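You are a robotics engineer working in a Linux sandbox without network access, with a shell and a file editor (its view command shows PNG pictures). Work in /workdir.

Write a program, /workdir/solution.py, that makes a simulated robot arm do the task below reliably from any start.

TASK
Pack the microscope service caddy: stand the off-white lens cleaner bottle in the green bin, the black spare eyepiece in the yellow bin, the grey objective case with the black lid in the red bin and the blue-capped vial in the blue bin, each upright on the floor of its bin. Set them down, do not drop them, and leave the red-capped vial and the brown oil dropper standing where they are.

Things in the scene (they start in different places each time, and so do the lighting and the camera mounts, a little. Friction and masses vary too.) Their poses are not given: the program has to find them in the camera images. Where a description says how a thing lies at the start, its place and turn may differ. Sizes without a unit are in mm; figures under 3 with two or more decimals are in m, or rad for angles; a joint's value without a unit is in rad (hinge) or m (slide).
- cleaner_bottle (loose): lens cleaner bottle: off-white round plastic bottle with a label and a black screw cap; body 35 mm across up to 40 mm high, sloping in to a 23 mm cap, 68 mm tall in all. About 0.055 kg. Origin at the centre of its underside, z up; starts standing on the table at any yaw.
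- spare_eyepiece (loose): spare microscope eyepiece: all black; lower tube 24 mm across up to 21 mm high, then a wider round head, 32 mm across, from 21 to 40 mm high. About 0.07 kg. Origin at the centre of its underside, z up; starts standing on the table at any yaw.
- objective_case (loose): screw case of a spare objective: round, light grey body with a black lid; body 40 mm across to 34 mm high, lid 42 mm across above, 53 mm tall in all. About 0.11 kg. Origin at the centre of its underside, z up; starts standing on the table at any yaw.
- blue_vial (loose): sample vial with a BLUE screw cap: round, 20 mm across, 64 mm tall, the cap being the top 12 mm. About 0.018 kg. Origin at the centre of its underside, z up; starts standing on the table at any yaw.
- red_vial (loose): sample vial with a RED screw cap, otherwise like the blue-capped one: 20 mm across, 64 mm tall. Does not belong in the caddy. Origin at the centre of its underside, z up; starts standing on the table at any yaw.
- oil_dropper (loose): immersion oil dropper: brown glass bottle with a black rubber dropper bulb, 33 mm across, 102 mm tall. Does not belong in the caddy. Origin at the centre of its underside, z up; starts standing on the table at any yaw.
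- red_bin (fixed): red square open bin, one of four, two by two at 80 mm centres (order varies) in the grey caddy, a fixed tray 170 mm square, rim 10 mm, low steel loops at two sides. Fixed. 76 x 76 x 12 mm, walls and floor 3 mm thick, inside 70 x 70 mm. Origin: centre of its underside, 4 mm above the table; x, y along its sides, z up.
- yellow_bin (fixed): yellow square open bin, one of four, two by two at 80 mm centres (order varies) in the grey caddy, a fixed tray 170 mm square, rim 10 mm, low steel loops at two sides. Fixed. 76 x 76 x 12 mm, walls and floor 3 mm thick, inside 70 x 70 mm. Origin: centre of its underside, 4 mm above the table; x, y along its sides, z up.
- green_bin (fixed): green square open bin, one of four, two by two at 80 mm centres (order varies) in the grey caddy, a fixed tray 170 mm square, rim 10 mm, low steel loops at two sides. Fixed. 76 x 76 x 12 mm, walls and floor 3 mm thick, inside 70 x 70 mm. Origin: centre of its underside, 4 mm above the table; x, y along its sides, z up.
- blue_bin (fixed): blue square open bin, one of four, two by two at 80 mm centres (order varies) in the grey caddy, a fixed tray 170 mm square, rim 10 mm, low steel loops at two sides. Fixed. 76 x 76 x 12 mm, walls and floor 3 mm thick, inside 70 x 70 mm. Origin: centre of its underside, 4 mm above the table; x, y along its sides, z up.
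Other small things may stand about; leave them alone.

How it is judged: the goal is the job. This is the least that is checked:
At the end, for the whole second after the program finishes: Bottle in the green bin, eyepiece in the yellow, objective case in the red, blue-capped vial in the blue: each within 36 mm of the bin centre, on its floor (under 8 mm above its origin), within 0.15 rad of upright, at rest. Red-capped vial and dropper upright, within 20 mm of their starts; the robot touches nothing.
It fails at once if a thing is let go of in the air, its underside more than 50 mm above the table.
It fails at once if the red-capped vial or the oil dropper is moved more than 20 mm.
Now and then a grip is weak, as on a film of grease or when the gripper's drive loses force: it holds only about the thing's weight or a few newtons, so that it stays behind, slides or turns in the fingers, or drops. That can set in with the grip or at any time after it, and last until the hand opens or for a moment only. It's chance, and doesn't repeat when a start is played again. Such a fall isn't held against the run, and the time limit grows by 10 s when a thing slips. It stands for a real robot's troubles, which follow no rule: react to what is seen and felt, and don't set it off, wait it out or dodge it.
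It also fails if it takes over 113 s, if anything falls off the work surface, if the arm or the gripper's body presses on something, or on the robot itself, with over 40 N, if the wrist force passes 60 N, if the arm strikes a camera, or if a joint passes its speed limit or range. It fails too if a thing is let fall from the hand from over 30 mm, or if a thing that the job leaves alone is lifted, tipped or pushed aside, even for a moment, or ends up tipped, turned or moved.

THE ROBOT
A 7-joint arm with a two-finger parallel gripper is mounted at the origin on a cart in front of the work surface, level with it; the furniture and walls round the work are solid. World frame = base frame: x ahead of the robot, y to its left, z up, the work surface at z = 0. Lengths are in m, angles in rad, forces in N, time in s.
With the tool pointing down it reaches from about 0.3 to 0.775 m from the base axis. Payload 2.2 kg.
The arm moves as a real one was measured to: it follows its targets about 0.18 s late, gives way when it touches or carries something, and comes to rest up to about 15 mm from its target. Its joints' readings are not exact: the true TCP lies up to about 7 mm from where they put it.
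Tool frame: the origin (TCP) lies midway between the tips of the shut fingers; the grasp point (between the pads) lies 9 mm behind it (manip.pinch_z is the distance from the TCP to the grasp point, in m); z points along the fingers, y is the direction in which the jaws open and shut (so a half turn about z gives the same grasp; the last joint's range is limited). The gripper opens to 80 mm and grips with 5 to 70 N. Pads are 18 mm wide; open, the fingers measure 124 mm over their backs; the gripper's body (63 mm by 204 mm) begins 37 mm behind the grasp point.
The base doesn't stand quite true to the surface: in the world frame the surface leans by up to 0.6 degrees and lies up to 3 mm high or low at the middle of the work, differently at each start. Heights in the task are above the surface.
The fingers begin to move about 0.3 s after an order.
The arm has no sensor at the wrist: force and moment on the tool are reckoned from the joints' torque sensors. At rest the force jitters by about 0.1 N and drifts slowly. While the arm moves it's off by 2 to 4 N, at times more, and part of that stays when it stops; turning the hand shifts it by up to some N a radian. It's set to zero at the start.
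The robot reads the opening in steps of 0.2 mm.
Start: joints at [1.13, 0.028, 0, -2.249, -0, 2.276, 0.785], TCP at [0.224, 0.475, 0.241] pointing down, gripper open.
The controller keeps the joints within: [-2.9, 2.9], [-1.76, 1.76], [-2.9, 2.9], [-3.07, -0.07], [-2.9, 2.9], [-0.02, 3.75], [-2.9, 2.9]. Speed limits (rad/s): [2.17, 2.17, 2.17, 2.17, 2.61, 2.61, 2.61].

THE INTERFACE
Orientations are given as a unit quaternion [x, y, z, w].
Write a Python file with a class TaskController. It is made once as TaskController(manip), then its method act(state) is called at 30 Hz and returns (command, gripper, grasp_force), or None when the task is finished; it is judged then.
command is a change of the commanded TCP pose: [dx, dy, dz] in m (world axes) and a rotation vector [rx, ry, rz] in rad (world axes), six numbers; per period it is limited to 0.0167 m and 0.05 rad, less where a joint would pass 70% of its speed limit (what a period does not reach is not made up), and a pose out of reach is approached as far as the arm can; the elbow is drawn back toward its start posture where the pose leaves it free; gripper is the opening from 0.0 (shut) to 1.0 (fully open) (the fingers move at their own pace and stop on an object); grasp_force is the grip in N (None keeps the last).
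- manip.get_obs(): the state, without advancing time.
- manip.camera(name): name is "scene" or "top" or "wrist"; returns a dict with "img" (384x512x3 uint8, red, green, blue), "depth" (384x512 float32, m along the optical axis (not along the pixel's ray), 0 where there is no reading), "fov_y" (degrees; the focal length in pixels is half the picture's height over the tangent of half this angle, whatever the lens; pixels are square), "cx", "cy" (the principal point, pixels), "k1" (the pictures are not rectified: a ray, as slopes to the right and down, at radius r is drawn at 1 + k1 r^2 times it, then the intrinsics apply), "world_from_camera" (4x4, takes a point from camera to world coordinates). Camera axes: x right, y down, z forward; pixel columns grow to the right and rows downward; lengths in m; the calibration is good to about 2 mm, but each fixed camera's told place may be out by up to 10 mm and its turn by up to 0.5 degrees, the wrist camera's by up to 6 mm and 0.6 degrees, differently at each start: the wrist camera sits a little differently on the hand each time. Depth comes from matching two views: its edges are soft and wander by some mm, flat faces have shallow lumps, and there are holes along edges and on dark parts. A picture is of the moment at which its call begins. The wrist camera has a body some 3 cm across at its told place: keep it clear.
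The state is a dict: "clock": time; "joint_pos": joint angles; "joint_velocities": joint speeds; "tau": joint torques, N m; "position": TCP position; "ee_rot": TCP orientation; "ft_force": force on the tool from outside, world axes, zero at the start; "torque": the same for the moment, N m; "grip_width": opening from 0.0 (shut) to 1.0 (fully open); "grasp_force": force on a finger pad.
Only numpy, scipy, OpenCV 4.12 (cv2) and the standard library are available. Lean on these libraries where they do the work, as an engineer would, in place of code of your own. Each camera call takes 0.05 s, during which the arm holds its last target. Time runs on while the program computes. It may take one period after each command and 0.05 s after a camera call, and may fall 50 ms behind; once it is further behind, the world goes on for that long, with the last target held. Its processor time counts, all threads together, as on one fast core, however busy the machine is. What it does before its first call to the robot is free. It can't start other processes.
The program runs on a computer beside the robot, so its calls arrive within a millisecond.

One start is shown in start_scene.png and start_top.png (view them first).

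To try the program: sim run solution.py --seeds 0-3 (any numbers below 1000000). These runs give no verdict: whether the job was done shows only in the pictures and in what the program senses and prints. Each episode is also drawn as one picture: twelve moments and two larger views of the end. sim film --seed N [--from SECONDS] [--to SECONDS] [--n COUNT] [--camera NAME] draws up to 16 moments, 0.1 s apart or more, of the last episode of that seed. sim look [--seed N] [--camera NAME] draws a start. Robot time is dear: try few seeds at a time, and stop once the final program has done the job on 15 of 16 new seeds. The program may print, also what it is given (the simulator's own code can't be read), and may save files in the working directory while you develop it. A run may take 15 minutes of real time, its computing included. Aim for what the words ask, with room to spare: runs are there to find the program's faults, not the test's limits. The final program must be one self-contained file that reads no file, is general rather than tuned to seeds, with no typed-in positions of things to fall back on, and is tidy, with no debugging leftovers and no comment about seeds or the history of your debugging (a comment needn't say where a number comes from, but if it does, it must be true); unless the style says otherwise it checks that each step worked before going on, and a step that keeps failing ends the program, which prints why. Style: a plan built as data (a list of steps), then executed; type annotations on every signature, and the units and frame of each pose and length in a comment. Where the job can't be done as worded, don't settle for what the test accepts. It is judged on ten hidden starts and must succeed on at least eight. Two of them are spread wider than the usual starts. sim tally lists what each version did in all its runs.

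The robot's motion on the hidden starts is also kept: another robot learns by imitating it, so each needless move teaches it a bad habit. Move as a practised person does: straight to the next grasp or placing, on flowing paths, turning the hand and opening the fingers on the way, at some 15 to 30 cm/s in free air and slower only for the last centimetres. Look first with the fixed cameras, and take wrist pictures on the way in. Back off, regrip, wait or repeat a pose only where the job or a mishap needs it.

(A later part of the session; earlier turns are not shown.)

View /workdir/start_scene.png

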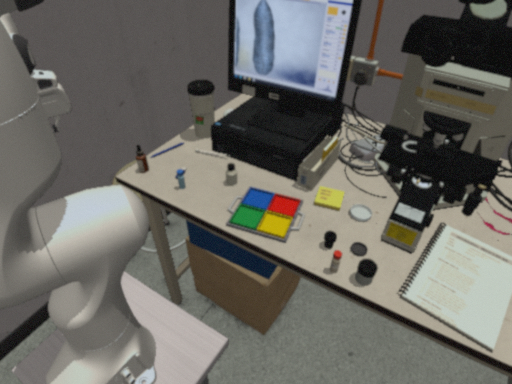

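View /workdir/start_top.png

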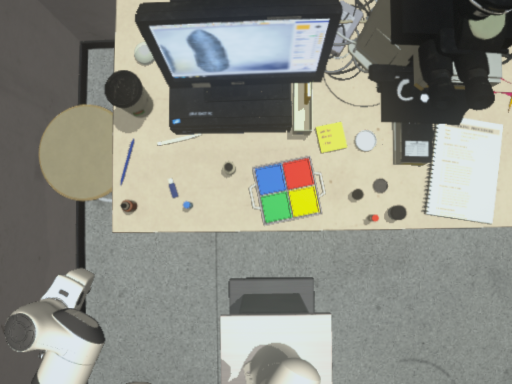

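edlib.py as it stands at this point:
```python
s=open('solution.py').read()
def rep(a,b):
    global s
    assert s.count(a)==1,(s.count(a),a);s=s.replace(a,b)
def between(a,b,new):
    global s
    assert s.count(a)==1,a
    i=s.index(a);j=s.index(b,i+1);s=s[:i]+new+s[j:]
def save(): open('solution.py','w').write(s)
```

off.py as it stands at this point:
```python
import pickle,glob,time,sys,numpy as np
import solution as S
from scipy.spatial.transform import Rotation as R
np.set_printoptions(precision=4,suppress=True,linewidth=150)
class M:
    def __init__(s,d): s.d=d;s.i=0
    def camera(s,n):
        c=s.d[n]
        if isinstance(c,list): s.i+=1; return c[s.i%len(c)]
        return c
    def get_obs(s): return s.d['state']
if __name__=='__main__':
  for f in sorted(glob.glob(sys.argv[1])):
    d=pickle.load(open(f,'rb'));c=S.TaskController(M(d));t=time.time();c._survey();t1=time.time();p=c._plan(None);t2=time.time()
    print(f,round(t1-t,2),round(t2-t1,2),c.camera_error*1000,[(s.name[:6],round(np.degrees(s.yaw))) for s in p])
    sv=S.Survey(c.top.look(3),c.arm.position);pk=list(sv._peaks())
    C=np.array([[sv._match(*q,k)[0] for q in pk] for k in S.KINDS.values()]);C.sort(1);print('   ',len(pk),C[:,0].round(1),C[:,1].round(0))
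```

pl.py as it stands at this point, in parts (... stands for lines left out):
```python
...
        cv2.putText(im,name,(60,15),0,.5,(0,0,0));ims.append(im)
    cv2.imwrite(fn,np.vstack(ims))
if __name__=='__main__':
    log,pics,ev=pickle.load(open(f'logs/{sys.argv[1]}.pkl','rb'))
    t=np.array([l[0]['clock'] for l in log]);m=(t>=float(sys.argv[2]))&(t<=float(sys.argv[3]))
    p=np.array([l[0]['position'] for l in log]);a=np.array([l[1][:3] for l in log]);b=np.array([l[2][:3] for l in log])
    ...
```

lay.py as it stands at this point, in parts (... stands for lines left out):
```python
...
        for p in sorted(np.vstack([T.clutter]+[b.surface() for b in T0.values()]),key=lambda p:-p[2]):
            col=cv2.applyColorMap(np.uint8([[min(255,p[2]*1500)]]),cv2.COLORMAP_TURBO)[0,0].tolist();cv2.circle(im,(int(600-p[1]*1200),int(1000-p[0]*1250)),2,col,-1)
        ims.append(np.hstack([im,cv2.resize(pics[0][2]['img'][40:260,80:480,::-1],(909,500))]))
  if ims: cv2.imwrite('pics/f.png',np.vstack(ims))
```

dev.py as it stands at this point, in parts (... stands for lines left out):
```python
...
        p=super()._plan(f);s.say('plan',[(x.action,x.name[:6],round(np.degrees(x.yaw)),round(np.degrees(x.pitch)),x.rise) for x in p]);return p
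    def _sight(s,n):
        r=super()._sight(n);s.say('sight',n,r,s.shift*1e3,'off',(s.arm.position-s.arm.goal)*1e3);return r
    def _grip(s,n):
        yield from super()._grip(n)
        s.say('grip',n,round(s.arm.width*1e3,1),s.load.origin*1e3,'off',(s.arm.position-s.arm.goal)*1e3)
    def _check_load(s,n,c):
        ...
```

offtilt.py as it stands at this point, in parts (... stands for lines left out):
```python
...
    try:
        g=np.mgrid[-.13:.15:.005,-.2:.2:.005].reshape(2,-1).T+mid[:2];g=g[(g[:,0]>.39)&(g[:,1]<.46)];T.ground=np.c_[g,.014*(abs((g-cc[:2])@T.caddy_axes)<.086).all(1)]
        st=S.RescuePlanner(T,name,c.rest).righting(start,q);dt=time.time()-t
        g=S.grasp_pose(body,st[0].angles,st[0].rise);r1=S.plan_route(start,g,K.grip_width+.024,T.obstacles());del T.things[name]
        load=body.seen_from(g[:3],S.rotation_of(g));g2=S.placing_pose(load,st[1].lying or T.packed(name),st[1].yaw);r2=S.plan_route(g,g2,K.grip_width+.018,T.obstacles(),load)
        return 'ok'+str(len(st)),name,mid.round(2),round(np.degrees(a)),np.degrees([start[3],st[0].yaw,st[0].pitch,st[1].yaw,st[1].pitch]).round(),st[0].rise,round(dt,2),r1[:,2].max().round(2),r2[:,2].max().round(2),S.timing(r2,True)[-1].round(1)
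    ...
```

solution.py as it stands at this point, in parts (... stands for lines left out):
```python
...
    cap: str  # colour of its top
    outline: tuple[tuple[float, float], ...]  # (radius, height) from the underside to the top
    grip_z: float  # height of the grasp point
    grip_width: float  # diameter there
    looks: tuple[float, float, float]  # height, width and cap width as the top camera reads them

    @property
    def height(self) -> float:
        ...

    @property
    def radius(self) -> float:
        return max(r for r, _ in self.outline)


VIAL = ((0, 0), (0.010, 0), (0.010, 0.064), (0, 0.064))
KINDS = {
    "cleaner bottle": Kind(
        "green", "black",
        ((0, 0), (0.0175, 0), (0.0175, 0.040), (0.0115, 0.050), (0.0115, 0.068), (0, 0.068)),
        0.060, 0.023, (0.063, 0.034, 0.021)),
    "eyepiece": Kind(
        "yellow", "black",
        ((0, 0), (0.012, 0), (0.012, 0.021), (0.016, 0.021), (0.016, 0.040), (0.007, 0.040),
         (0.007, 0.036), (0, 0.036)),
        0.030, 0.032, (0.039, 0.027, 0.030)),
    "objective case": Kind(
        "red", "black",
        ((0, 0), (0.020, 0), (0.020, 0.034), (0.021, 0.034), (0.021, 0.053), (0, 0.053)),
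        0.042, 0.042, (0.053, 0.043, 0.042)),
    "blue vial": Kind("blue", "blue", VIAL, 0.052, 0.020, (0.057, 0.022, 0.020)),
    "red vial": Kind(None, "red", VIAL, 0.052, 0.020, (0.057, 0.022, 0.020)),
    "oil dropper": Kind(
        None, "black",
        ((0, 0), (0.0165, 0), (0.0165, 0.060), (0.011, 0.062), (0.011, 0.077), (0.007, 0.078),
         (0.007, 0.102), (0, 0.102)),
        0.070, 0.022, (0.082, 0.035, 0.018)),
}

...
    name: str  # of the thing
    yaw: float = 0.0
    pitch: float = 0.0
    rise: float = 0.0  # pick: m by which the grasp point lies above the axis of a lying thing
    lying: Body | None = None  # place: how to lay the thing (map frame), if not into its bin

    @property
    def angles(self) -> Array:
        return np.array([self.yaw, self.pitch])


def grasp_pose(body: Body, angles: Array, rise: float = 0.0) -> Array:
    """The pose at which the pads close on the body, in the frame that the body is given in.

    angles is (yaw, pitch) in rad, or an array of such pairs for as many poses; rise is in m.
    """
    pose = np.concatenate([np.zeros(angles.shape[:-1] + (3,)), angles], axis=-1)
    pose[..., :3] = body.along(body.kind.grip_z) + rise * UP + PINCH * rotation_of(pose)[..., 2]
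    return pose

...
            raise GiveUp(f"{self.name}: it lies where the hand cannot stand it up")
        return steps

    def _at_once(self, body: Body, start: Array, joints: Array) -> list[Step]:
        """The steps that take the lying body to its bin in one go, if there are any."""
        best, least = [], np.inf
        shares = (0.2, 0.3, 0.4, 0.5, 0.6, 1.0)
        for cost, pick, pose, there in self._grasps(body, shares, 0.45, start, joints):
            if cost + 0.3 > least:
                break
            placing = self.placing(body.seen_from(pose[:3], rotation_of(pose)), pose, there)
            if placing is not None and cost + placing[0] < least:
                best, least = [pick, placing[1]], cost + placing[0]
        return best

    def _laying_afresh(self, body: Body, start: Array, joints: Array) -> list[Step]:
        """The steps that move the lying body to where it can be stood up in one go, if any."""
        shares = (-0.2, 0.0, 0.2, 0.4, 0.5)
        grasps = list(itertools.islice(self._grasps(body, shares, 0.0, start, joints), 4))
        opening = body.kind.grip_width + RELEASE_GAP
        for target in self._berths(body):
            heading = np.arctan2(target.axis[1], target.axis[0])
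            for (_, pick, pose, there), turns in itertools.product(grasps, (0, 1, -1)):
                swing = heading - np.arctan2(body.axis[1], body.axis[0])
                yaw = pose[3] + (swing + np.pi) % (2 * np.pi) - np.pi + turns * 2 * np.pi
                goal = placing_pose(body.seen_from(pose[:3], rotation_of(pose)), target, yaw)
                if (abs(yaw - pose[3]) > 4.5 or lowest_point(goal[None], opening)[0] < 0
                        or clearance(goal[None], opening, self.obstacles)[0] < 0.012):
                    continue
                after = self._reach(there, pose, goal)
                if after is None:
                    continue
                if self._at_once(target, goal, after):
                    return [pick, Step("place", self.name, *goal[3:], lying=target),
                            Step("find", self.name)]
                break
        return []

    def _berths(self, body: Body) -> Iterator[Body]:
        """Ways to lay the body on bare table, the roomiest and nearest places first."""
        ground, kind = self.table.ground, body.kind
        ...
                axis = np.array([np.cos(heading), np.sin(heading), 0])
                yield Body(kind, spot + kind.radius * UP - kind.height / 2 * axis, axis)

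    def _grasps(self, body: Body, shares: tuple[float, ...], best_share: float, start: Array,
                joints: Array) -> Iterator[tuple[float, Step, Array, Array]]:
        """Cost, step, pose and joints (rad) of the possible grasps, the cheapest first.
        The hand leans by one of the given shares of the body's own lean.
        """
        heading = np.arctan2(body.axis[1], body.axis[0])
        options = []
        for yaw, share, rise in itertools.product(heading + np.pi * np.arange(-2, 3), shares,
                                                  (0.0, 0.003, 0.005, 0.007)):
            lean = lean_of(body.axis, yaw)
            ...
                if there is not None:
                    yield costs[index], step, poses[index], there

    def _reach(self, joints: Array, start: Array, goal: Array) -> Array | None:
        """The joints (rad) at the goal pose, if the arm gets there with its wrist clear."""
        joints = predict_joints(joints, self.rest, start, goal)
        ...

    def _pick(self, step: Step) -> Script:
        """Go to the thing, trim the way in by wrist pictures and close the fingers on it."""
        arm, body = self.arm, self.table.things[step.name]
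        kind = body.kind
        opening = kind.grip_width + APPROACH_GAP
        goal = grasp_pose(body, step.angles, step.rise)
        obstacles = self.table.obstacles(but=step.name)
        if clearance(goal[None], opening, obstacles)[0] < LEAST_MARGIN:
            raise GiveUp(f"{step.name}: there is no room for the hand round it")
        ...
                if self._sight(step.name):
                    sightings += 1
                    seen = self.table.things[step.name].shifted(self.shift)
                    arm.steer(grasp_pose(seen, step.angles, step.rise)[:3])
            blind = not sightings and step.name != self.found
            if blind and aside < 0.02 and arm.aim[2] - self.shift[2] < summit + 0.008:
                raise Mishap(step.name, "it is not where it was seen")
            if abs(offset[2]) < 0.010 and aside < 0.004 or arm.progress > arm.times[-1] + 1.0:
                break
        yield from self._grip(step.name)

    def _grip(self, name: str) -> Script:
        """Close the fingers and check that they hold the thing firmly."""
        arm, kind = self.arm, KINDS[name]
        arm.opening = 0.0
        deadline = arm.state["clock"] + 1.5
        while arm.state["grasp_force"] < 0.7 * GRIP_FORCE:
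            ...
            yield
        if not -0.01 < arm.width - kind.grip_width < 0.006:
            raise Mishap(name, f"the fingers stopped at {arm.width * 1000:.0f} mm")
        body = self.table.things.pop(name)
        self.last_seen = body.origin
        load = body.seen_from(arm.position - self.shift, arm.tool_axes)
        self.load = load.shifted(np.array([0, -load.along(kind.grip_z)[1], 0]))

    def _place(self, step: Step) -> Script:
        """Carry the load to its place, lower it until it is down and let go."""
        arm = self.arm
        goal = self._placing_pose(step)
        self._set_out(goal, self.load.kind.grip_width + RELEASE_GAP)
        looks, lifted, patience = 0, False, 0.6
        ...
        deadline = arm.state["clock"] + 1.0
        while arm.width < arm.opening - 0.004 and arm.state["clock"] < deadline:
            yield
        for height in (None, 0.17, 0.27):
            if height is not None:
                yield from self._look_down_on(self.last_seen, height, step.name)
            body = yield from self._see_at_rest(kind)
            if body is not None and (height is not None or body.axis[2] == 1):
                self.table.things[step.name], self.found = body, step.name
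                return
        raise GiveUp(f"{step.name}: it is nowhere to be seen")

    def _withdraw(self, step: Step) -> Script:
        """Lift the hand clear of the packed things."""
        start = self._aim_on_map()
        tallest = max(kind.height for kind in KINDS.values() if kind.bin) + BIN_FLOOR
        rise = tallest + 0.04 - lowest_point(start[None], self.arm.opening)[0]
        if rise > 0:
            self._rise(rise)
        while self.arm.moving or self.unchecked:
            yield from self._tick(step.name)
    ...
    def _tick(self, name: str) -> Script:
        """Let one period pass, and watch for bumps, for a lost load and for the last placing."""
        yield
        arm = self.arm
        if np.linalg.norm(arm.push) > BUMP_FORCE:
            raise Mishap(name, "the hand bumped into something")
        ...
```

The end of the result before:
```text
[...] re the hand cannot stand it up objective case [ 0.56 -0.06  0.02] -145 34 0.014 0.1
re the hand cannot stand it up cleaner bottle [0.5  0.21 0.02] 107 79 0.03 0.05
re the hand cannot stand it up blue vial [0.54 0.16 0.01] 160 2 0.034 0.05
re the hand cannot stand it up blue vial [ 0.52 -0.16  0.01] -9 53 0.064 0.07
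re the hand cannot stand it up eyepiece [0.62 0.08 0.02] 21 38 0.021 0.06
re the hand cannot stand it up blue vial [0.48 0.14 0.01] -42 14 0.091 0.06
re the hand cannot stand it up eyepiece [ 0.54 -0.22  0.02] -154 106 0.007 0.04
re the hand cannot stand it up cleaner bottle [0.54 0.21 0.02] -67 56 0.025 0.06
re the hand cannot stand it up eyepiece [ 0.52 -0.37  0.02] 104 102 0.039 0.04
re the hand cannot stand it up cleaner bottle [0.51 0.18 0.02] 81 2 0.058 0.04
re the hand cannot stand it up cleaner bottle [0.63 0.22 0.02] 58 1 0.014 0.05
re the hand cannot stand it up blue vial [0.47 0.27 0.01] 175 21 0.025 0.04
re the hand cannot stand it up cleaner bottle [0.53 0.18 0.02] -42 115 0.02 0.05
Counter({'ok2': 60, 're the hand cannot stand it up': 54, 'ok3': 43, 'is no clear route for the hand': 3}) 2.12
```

```bash
cd /workdir; cat > inj.py <<'E'
import sys,numpy as np
sys.path.insert(0,'/workdir')
import solution as S, dev
class TaskController(dev.Base):
    done=False;armed=False;n=0
    def _set_out(s,goal,op):
        want=open('/workdir/inj.txt').read().split()
        s.armed=False
        if s.load is not None and not s.done:
            key=int(s.rec.pics[0][2]['world_from_camera'][0,3]*1e5)
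            if s.load.kind.bin in want:
                k=S.SKIM_HEIGHT;S.SKIM_HEIGHT=0.001;super()._set_out(goal,op);S.SKIM_HEIGHT=k
                r=s.arm.route;d=np.linalg.norm(r[:,:2]-r[0,:2],axis=1)
                if (r[d<.08,2]-r[0,2]).max()<.031 and d[-1]>.16: s.armed=True;return
        super()._set_out(goal,op)
    def act(s,st):
        r=super().act(st)
        if r is None: return r
        if s.armed and np.hypot(*(s.arm.aim-s.arm.route[0])[:2])>.012: s.armed=False;s.done=True;s.n=3;s.say('INJECT')
        if s.n>0: s.n-=1;return r[0],1.,r[2]
        return r
E
echo "blue green" > inj.txt; sim run inj.py --seeds 8-10 | grep -v -e 'load True' -e 'sight .* True'
```

```text
seed 8: ran (8.28 s, 0.28 s of it while the program computed)
  peaks (forces smoothed over 0.04 s; joint_speed as a share of its limit): {'wrist_N': 1.67, 'joint_speed': 0.26}
  printed:
    0.00 plan [('pick', 'blue v', 40, 0, 0.0), ('place', 'blue v', 10, 0, 0.0), ('pick', 'eyepie', -20, -17, 0.0), ('place', 'eyepie', -40, -17, 0.0), ('pick', 'object', -40, 0, 0.0), ('place', 'object', -40, 0, 0.0), ('pick', 'cleane', -40, 0, 0.0), ('place', 'cleane', -40, 0, 0.0), ('withdraw', 'cleane', 0, 0, 0.0)]
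    3.48 grip blue vial 18.9 [-0.7 -0.  43.1] off [0.1 1.3 0.1]
    3.71 INJECT
    At 4.3 s, blue vial: it slipped from the fingers
    6.81 found [484.3  48.   12.8] [ 53.9 -82.6  16.4]
    Stopped at 6.8 s. blue vial: it lies where the hand cannot stand it up
    log 42744
seed 9: ran (27.47 s, 0.17 s of it while the program computed)
  peaks (forces smoothed over 0.04 s; joint_speed as a share of its limit): {'wrist_N': 3.17, 'joint_speed': 0.42}
  printed:
    0.00 plan [('pick', 'cleane', 40, 0, 0.0), ('place', 'cleane', 20, 0, 0.0), ('pick', 'eyepie', 10, 0, 0.0), ('place', 'eyepie', 10, 0, 0.0), ('pick', 'object', 30, 0, 0.0), ('place', 'object', 60, 0, 0.0), ('pick', 'blue v', 70, -9, 0.0), ('place', 'blue v', 40, -9, 0.0), ('withdraw', 'blue v', 0, 0, 0.0)]
    2.82 grip cleaner bottle 22.3 [ 0.  -0.2 51.2] off [-0.6  1.2  0.2]
    6.13 touch cleaner bottle off [-0.   1.   1.8] [-0.9 -0.3  2.3] shift [-2.8 -6.3  3.3]
    7.00 stands cleaner bottle [-0.5  0.8 -1.2]
    9.63 grip eyepiece 29.8 [-0.5  0.1 21.4] off [ 0.7 -0.1  0.4]
    12.25 touch eyepiece off [-0.6  2.   3.5] [0.9 1.6 1.5] shift [-4.2 -8.5  1.2]
    13.12 stands eyepiece [ 0.9 -0.4  0.9]
    16.05 grip objective case 41.7 [-1.1  0.1 33.4] off [1.2 0.9 0.3]
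    19.00 touch objective case off [0.5 1.  2.8] [-0.4  0.4  1. ] shift [-5.6 -6.2  2.1]
    19.90 stands objective case [ 0.8 -0.7 -0.1]
    22.13 grip blue vial 18.9 [-8.2  0.5 42.6] off [0.5 0.3 0.2]
    25.18 touch blue vial off [1.2 0.8 3.3] [-2.2 -0.2  0.7] shift [-3.7 -6.   2.1]
    26.05 stands blue vial [1.5 0.6 0.2]
    Packed all four things in 26.2 s.
    log 43324
seed 10: ran (23.22 s, 0.15 s of it while the program computed)
  peaks (forces smoothed over 0.04 s; joint_speed as a share of its limit): {'wrist_N': 5.69, 'joint_speed': 0.37}
  printed:
    0.00 plan [('pick', 'object', 90, 0, 0.0), ('place', 'object', 60, 0, 0.0), ('pick', 'eyepie', 40, 0, 0.0), ('place', 'eyepie', 20, 0, 0.0), ('pick', 'blue v', 20, 0, 0.0), ('place', 'blue v', 20, 0, 0.0), ('pick', 'cleane', 20, 0, 0.0), ('place', 'cleane', 20, 0, 0.0), ('withdraw', 'cleane', 0, 0, 0.0)]
    2.83 grip objective case 41.7 [-0.8 -0.1 33.3] off [-0.5  1.2  0.3]
    5.72 touch objective case off [0.7 1.3 2.5] [-2.6  0.5  1.6] shift [ 6.3 -4.   4.9]
    6.62 stands objective case [ 1.7 -0.5 -0.5]
    8.98 grip eyepiece 29.3 [-1.3  0.1 21.5] off [0.9 1.1 0.5]
    11.43 touch eyepiece off [ 0.5 -0.7  2.8] [-0.2  0.3 -0.6] shift [ 7.4 -6.   4.3]
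    12.30 stands eyepiece [ 0.6 -0.4 -0. ]
    14.20 grip blue vial 18.9 [ 0.   0.4 43.1] off [ 0.4 -0.3  0.1]
    16.58 touch blue vial off [0.6 0.1 3.5] [0.7 0.7 0.2] shift [ 6.8 -7.5  3.9]
    17.45 stands blue vial [ 0.7 -1.1  0.6]
    17.90 sight cleaner bottle False [ 6.8 -7.5  3.9] off [31.3 65.6 72.1]
    19.28 grip cleaner bottle 22.3 [-0.7 -0.3 51. ] off [ 1.4 -0.  -0. ]
    20.93 touch cleaner bottle off [ 0.4 -1.1  3.1] [ 1.  -0.4 -0.5] shift [ 5.8 -6.9  4.3]
    21.80 stands cleaner bottle [ 0.9 -0.2  0. ]
    Packed all four things in 21.9 s.
    log 44617
seed 8 drawn, picture: /workdir/pics/film_23_8.png
seed 9 drawn, picture: /workdir/pics/film_23_9.png
seed 10 drawn, picture: /workdir/pics/film_23_10.png
3 run
```

```bash
cd /workdir; python3 pl.py 44617 0 21
```

View /workdir/pics/film_23_8.png

View /workdir/pics/p.png

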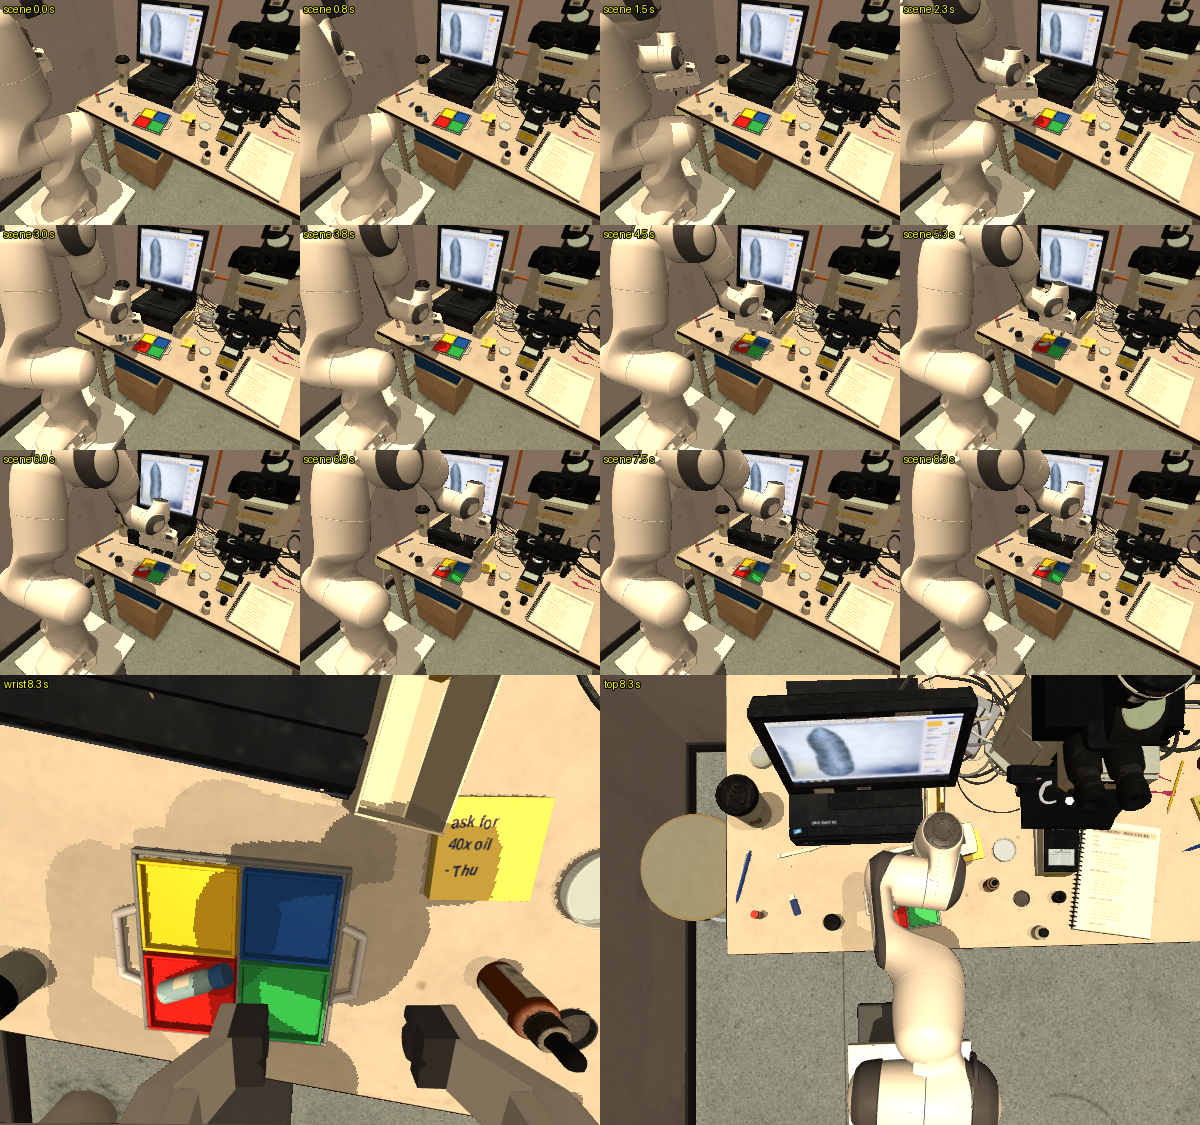

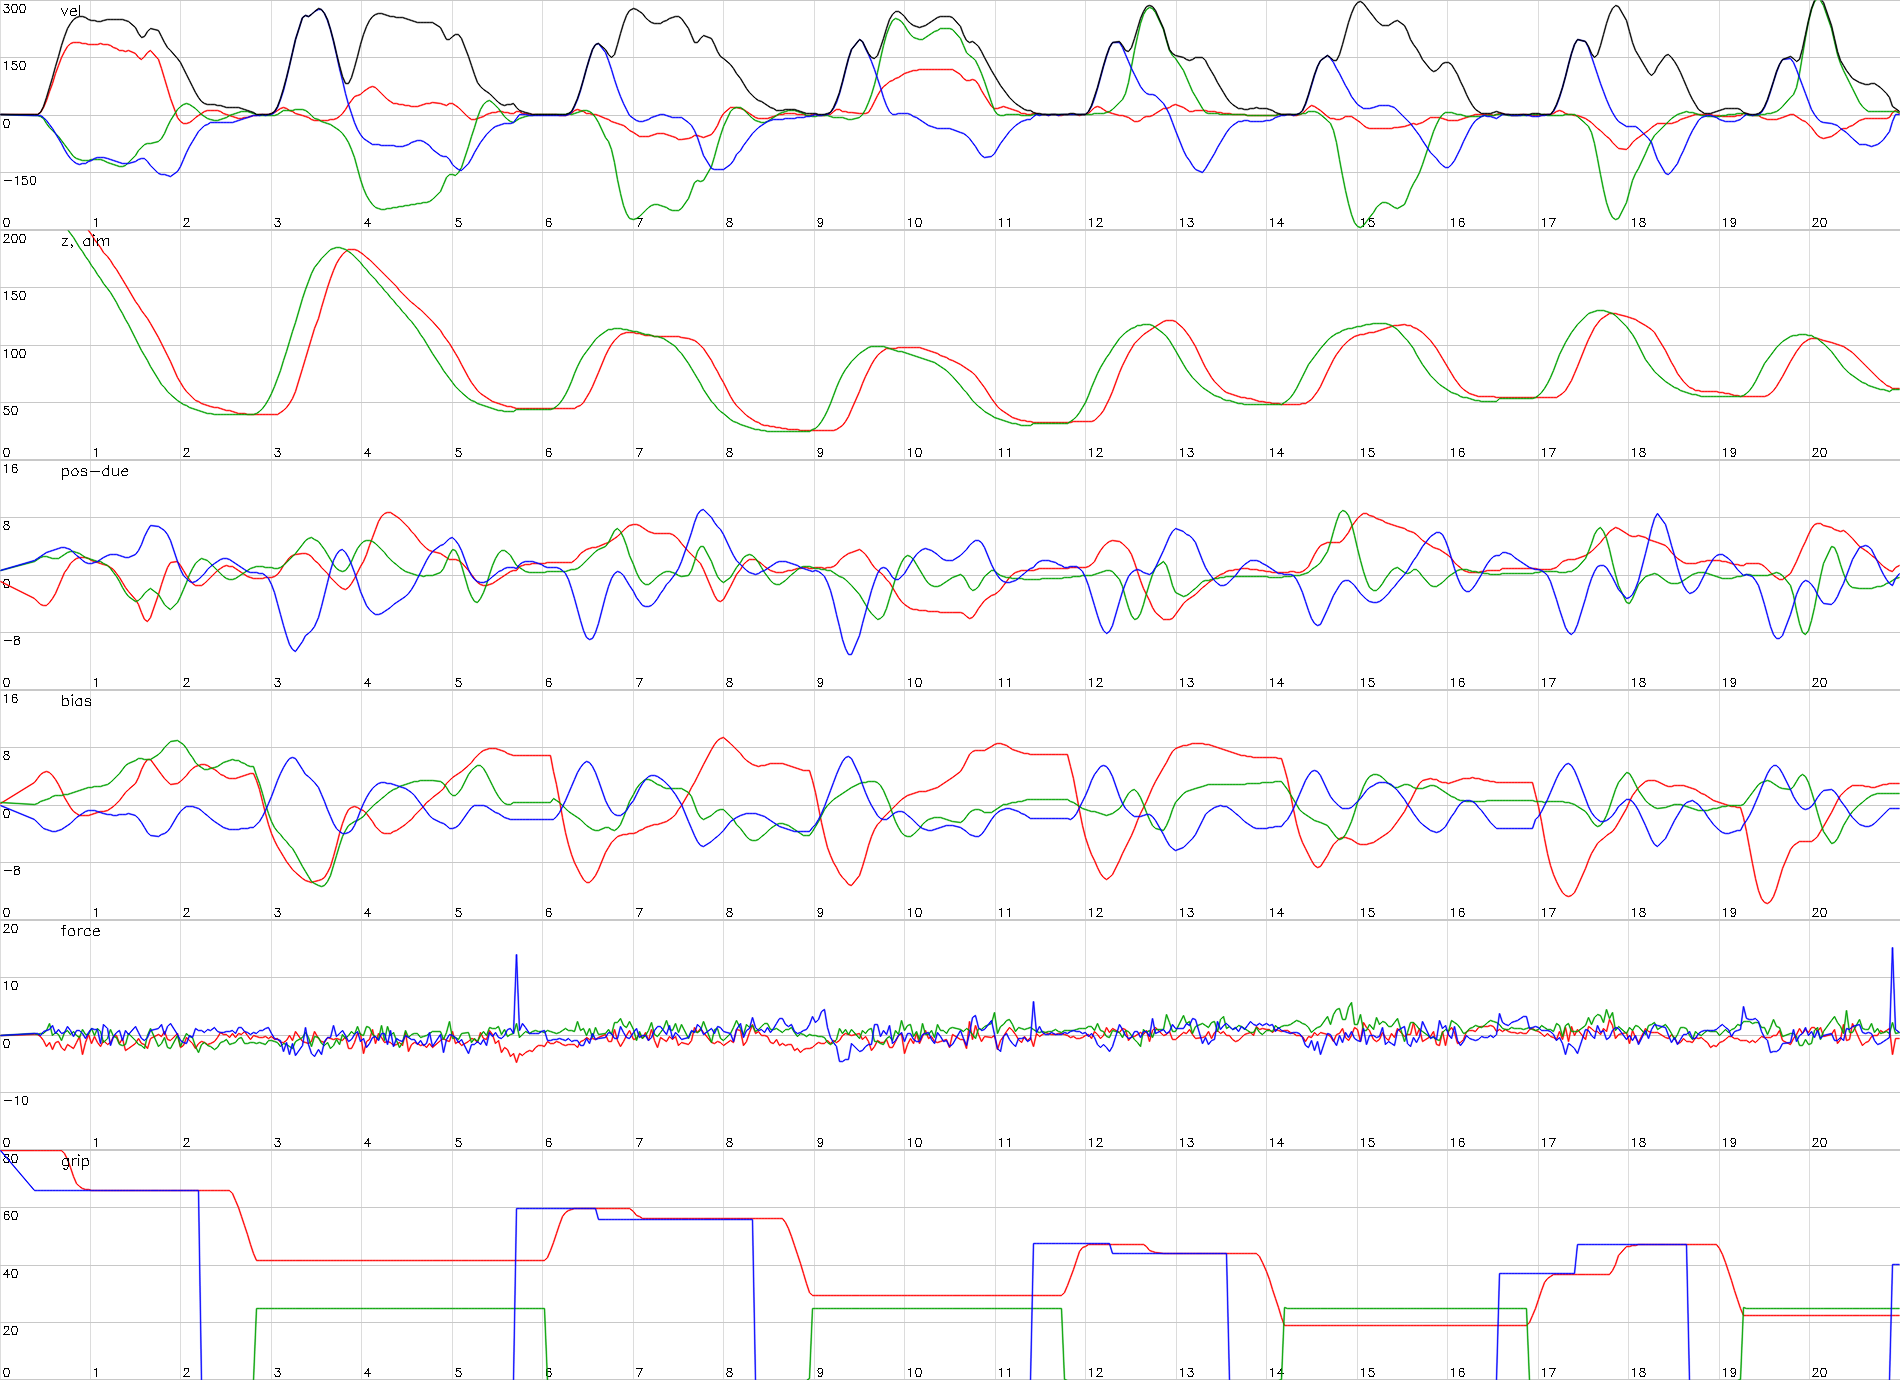

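```bash
cd /workdir; cat > ed5.py <<'E'
from edlib import *
rep('''    rise: float = 0.0  # pick: m by which the grasp point lies above the axis of a lying thing
''','''    rise: float = 0.0  # pick: m by which the grasp point lies above the axis of a lying thing
    grip_z: float | None = None  # pick: m from the underside to the grasp point, if not as usual
    gap: float = APPROACH_GAP  # pick: m by which the opening exceeds the thing's width
''')
rep('''        return max(r for r, _ in self.outline)
''','''        return max(r for r, _ in self.outline)

    def gripped_at(self, grip_z: float | None) -> Kind:
        """The same kind with its grasp point at another height (m), on its widest part."""
        return self if grip_z is None else replace(self, grip_z=grip_z, grip_width=2 * self.radius)
''')
rep('''    grip_width: float  # diameter there
''','''    grip_width: float  # diameter there
    spare_grips: tuple[float, ...]  # other heights, on its widest part, to take it by when lying
''')
rep("0.060, 0.023, (0.063","0.060, 0.023, (0.020, 0.031), (0.063")
rep("0.030, 0.032, (0.039","0.030, 0.032, (0.023,), (0.039")
rep("0.042, 0.042, (0.053","0.042, 0.042, (0.018, 0.030), (0.053")
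rep('"blue", VIAL, 0.052, 0.020, (0.057','"blue", VIAL, 0.052, 0.020, (0.016, 0.028, 0.040), (0.057')
rep('"red", VIAL, 0.052, 0.020, (0.057','"red", VIAL, 0.052, 0.020, (), (0.057')
rep("0.070, 0.022, (0.082","0.070, 0.022, (), (0.082")
rep('''        return np.array([self.yaw, self.pitch])
''','''        return np.array([self.yaw, self.pitch])

    def grasp(self, body: Body) -> tuple[Array, Body]:
        """The pose at which this step picks the body (same frame), and the body as gripped."""
        body = replace(body, kind=body.kind.gripped_at(self.grip_z))
        return grasp_pose(body, self.angles) + np.r_[self.rise * UP, 0, 0], body
''')
rep("def grasp_pose(body: Body, angles: Array, rise: float = 0.0)","def grasp_pose(body: Body, angles: Array)")
rep("for as many poses; rise is in m.","for as many poses.")
rep("body.along(body.kind.grip_z) + rise * UP + PINCH","body.along(body.kind.grip_z) + PINCH")
between("    def _at_once(","    def _berths(",'''    def _at_once(self, body: Body, start: Array, joints: Array) -> list[Step]:
        """The steps that take the lying body to its bin in one go, if there are any."""
        best, least = [], np.inf
        holds = [(None, share) for share in (0.2, 0.3, 0.4, 0.5, 0.6, 1.0)]
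        for cost, pick, pose, load, there in self._grasps(body, holds, 0.45, start, joints):
            if cost + 0.3 > least:
                break
            placing = self.placing(load, pose, there)
            if placing is not None and cost + placing[0] < least:
                best, least = [pick, placing[1]], cost + placing[0]
        return best

    def _laying_afresh(self, body: Body, start: Array, joints: Array) -> list[Step]:
        """The steps that move the lying body to where it can be stood up in one go, if any."""
        holds = [(None, share) for share in (-0.2, 0.0, 0.2, 0.4, 0.5)]
        holds += itertools.product(body.kind.spare_grips, (-0.2, 0.0, 0.2))
        grasps = list(itertools.islice(self._grasps(body, holds, 0.0, start, joints), 4))
        for target in self._berths(body):
            swing = np.angle((target.axis[:2] @ [1, 1j]) / (body.axis[:2] @ [1, 1j]))
            for (_, pick, pose, load, there), turns in itertools.product(grasps, (0, 1, -1)):
                goal = placing_pose(load, target, pose[3] + swing + turns * 2 * np.pi)
                opening = load.kind.grip_width + RELEASE_GAP
                if (abs(goal[3] - pose[3]) > 4.5 or lowest_point(goal[None], opening)[0] < -0.002
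                        or clearance(goal[None], opening, self.obstacles)[0] < 0.012):
                    continue
                after = self._reach(there, pose, goal)
                if after is None:
                    continue
                if self._at_once(target, goal, after):
                    return [pick, Step("place", self.name, *goal[3:], lying=target),
                            Step("find", self.name)]
                break
        return []

''')
between("    def _grasps(","    def _reach(",'''    def _grasps(self, body: Body, holds: list[tuple[float | None, float]], best_share: float,
                start: Array, joints: Array) -> Iterator[tuple[float, Step, Array, Body, Array]]:
        """Cost, step, pose, load (tool frame) and joints (rad) of each grasp, cheapest first.

        A hold is a Step's grip_z and the share of the body's lean that the hand takes on.
        """
        heading = np.arctan2(body.axis[1], body.axis[0])
        yaws = [yaw for yaw in heading + np.pi * np.arange(-2, 3) if abs(yaw - start[3]) < 4.5]
        gaps, rises = (APPROACH_GAP, 0.014), np.array([0.0, 0.003, 0.005, 0.007])
        options = []
        for yaw, (grip_z, share) in itertools.product(yaws, holds):
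            lean = lean_of(body.axis, yaw)
            if abs(share * lean) > 1.0:
                continue
            effort = ((share - best_share) * lean) ** 2 + 0.1 * abs(yaw - start[3])
            variants = []
            for gap in gaps:
                step = Step("pick", self.name, yaw, share * lean, 0.0, grip_z, gap)
                pose, gripped = step.grasp(body)
                poses = pose + np.outer(rises, np.r_[UP, 0, 0])
                opening = gripped.kind.grip_width + gap
                room = clearance(poses, opening, self.obstacles)
                near = self.low_obstacles[body.gap(self.low_obstacles) < 0.13]
                footing = np.minimum(clearance(poses, opening, near), lowest_point(poses, opening))
                costs = (effort + 40 * rises + 20 * (APPROACH_GAP - gap) + crowding(room)
                         + 200 * np.maximum(0.004 - footing, 0))
                variants += [(cost, replace(step, rise=rise)) for cost, rise, fits in
                             zip(costs, rises, (room > 0.005) & (footing > -0.002)) if fits]
            options += sorted(variants, key=lambda option: option[0])[:1]
        for cost, step in sorted(options, key=lambda option: option[0]):
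            pose, gripped = step.grasp(body)
            there = self._reach(joints, start, pose)
            if there is not None:
                yield cost, step, pose, gripped.seen_from(pose[:3], rotation_of(pose)), there

''')
rep('''                near = self.low_obstacles[body.gap(self.low_obstacles) < 0.13]
''','')
rep('''        options = []
        for yaw, (grip_z''','''        near = self.low_obstacles[body.gap(self.low_obstacles) < 0.11]
        options = []
        for yaw, (grip_z''')
rep('''        arm, body = self.arm, self.table.things[step.name]
        kind = body.kind
        opening = kind.grip_width + APPROACH_GAP
        goal = grasp_pose(body, step.angles, step.rise)
''','''        arm = self.arm
        goal, body = step.grasp(self.table.things[step.name])
        opening = body.kind.grip_width + step.gap
''')
rep("arm.steer(grasp_pose(seen, step.angles, step.rise)[:3])","arm.steer(step.grasp(seen)[0][:3])")
rep("yield from self._grip(step.name)","yield from self._grip(step.name, body.kind)")
rep('''    def _grip(self, name: str) -> Script:''','''    def _grip(self, name: str, kind: Kind) -> Script:''')
rep('''        arm, kind = self.arm, KINDS[name]
        arm.opening = 0.0''','''        arm = self.arm
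        arm.opening = 0.0''')
rep("body = self.table.things.pop(name)\n","body = replace(self.table.things.pop(name), kind=kind)\n")
between("        for height in (None, 0.17, 0.27):","    def _withdraw",'''        body = yield from self._see_at_rest(kind)
        if body is None or body.axis[2] < 1:
            for height in (0.17, 0.27, 0.17):
                spot = self.last_seen
                yield from self._look_down_on(spot, 0.17 if body else height, step.name)
                body = yield from self._see_at_rest(kind)
                if body is not None and np.hypot(*(self.last_seen - spot)[:2]) < 0.05:
                    break
        if body is None:
            raise GiveUp(f"{step.name}: it is nowhere to be seen")
        self.table.things[step.name], self.found = body, step.name

''')
save()
E
python3 ed5.py; sed -i 's/def _grip(s,n):/def _grip(s,n,k):/; s/super()._grip(n)/super()._grip(n,k)/' dev.py
sed -i 's/g=S.grasp_pose(body,st\[0\].angles,st\[0\].rise);/g,body=st[0].grasp(body);/' offtilt.py
OMP_NUM_THREADS=1 python3 offtilt.py | tail -42
cat > rep.py <<'E'
import sys,numpy as np,pickle,cv2,time
import solution as S
from lay import ctl
from off import M
np.set_printoptions(precision=3,suppress=True)
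f=f'logs/{sys.argv[1]}.pkl';name=sys.argv[2];t0,t1=map(float,sys.argv[3:5]);c,pics=ctl(f);log=pickle.load(open(f,'rb'))[0];c.table.things.pop(name);ims=[]
for n,o,cam in pics:
    if n!='wrist' or not t0<=o['clock']<=t1: continue
    c.shift=min(log,key=lambda l:abs(l[0]['clock']-o['clock']))[5];c.manip.d.update(wrist=cam,state=o);cl=c._look();t=time.time()
    b=S.sight_stray(cl,S.KINDS[name],c.table,c.shift);print(o['clock'],b and (b.origin,b.axis),time.time()-t)
    im=cam['img'][...,::-1].copy()
    if b:
        T=cam['world_from_camera'];P=(b.surface()+c.shift+cl.tool_axes@c.camera_error-T[:3,3])@T[:3,:3];fo=192/np.tan(np.radians(cam['fov_y'])/2)
        for p in P: im[min(383,int(p[1]/p[2]*fo+cam['cy'])),min(511,int(p[0]/p[2]*fo+cam['cx']))]=(255,0,255)
        last=b,cl,o
    ims.append(cv2.resize(im,None,fx=1.7,fy=1.7))
cv2.imwrite('pics/f.png',np.hstack(ims[-2:]))
b,cl,o=last;p=cl.points-c.shift;p[b.gap(p)<.005,2]=0;c.table.ground=S.thinned(p[p[:,2]<.03],.005);c.table.things[name]=b;t=time.time()
print(S.RescuePlanner(c.table,name,c.rest).righting(min(log,key=lambda l:abs(l[0]['clock']-o['clock']))[1],o['joint_pos']),time.time()-t)
E
python3 rep.py 42744 "blue vial" 4.3 7
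```

View /workdir/pics/f.png

```text
re the hand cannot stand it up cleaner bottle [0.57 0.17 0.02] -20 44 0.019 0.14
ok3 blue vial [0.55 0.19 0.01] -8 [  6. 172. -18. 250. -18.] 0.007 0.44 0.17 0.06 2.2
ok3 blue vial [ 0.56 -0.05  0.03] 150 [ 95. 150.   0.  33.   0.] 0.003 0.46 0.17 0.07 2.8
ok2 objective case [ 0.49 -0.    0.04] -131 [ 70.  49. -45.  49.  45.] 0.0 0.08 0.17 0.09 2.3
re the hand cannot stand it up blue vial [0.45 0.13 0.01] 154 -19 0.022 0.18
re the hand cannot stand it up blue vial [0.45 0.1  0.03] 82 -2 0.007 0.12
re the hand cannot stand it up blue vial [0.45 0.14 0.01] -8 -6 0.009 0.17
re the hand cannot stand it up cleaner bottle [0.57 0.17 0.02] -20 44 0.019 0.14
re the hand cannot stand it up blue vial [0.45 0.13 0.01] 154 -19 0.022 0.18
re the hand cannot stand it up eyepiece [0.5  0.43 0.02] -97 67 0.16 2.18
re the hand cannot stand it up eyepiece [ 0.56 -0.25  0.02] -172 97 0.027 0.09
re the hand cannot stand it up objective case [ 0.54 -0.28  0.02] 17 62 0.022 0.15
re the hand cannot stand it up eyepiece [0.51 0.14 0.02] -61 97 0.056 1.09
re the hand cannot stand it up blue vial [0.49 0.12 0.01] -173 28 0.067 0.18
re the hand cannot stand it up objective case [ 0.52 -0.16  0.02] 168 68 0.028 0.1
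re the hand cannot stand it up eyepiece [0.47 0.34 0.02] -18 112 0.119 2.46
re the hand cannot stand it up eyepiece [0.53 0.03 0.03] 152 39 0.005 0.14
re the hand cannot stand it up eyepiece [0.58 0.07 0.03] -121 20 0.06 0.14
is no clear route for the hand eyepiece [ 0.57 -0.14  0.02] -102 87 0.079 0.32
re the hand cannot stand it up cleaner bottle [0.56 0.09 0.03] 60 89 0.062 0.56
re the hand cannot stand it up blue vial [ 0.46 -0.15  0.03] -3 20 0.018 0.18
re the hand cannot stand it up eyepiece [0.52 0.22 0.02] 69 -10 0.058 0.61
re the hand cannot stand it up blue vial [0.52 0.09 0.03] -175 31 0.068 0.47
re the hand cannot stand it up eyepiece [0.54 0.17 0.02] 158 3 0.07 0.13
re the hand cannot stand it up blue vial [0.5  0.14 0.01] 11 32 0.046 0.18
is no clear route for the hand eyepiece [ 0.61 -0.2   0.02] -112 49 0.048 0.13
re the hand cannot stand it up eyepiece [ 0.46 -0.12  0.02] 89 -24 0.083 1.39
re the hand cannot stand it up cleaner bottle [0.54 0.01 0.03] 25 12 0.017 0.91
re the hand cannot stand it up cleaner bottle [0.52 0.25 0.02] -143 13 0.016 0.14
re the hand cannot stand it up objective case [ 0.54 -0.1   0.02] 91 77 0.08 1.58
re the hand cannot stand it up eyepiece [0.71 0.24 0.02] -130 18 0.015 0.13
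re the hand cannot stand it up objective case [ 0.57 -0.06  0.02] -1 90 0.062 1.29
re the hand cannot stand it up eyepiece [0.59 0.19 0.02] 52 34 0.063 0.12
re the hand cannot stand it up objective case [0.59 0.13 0.02] -123 113 0.04 0.21
re the hand cannot stand it up objective case [ 0.56 -0.06  0.02] -145 34 0.014 0.17
re the hand cannot stand it up blue vial [0.54 0.16 0.01] 160 2 0.034 0.19
re the hand cannot stand it up eyepiece [0.62 0.08 0.02] 21 38 0.021 0.14
re the hand cannot stand it up eyepiece [ 0.54 -0.22  0.02] -154 106 0.007 0.08
re the hand cannot stand it up eyepiece [ 0.52 -0.37  0.02] 104 102 0.039 0.11
re the hand cannot stand it up cleaner bottle [0.63 0.22 0.02] 58 1 0.014 0.15
re the hand cannot stand it up cleaner bottle [0.53 0.18 0.02] -42 115 0.02 0.14
Counter({'ok3': 62, 'ok2': 62, 're the hand cannot stand it up': 34, 'is no clear route for the hand': 2}) 2.46
5.2917 (array([ 0.671, -0.075,  0.006]), array([0.083, 0.289, 0.954])) 0.07414007186889648
5.375 (array([ 0.67 , -0.075,  0.006]), array([0.111, 0.268, 0.957])) 0.03363823890686035
6.725 (array([0.484, 0.048, 0.013]), array([ 0.547, -0.824,  0.149])) 0.0665140151977539
6.8083 (array([0.484, 0.048, 0.013]), array([ 0.539, -0.826,  0.164])) 0.06786346435546875
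Traceback (most recent call last):
  File "/workdir/rep.py", line 19, in <module>
    print(S.RescuePlanner(c.table,name,c.rest).righting(min(log,key=lambda l:abs(l[0]['clock']-o['clock']))[1],o['joint_pos']),time.time()-t)
          ~~~~~~~~~~~~~~~~~~~~~~~~~~~~~~~~~~~~~~~~~~~~~^^^^^^^^^^^^^^^^^^^^^^^^^^^^^^^^^^^^^^^^^^^^^^^^^^^^^^^^^^^^^^^^^^^^^^^
  File "/workdir/solution.py", line 779, in righting
    raise GiveUp(f"{self.name}: it lies where the hand cannot stand it up")
solution.GiveUp: blue vial: it lies where the hand cannot stand it up
```

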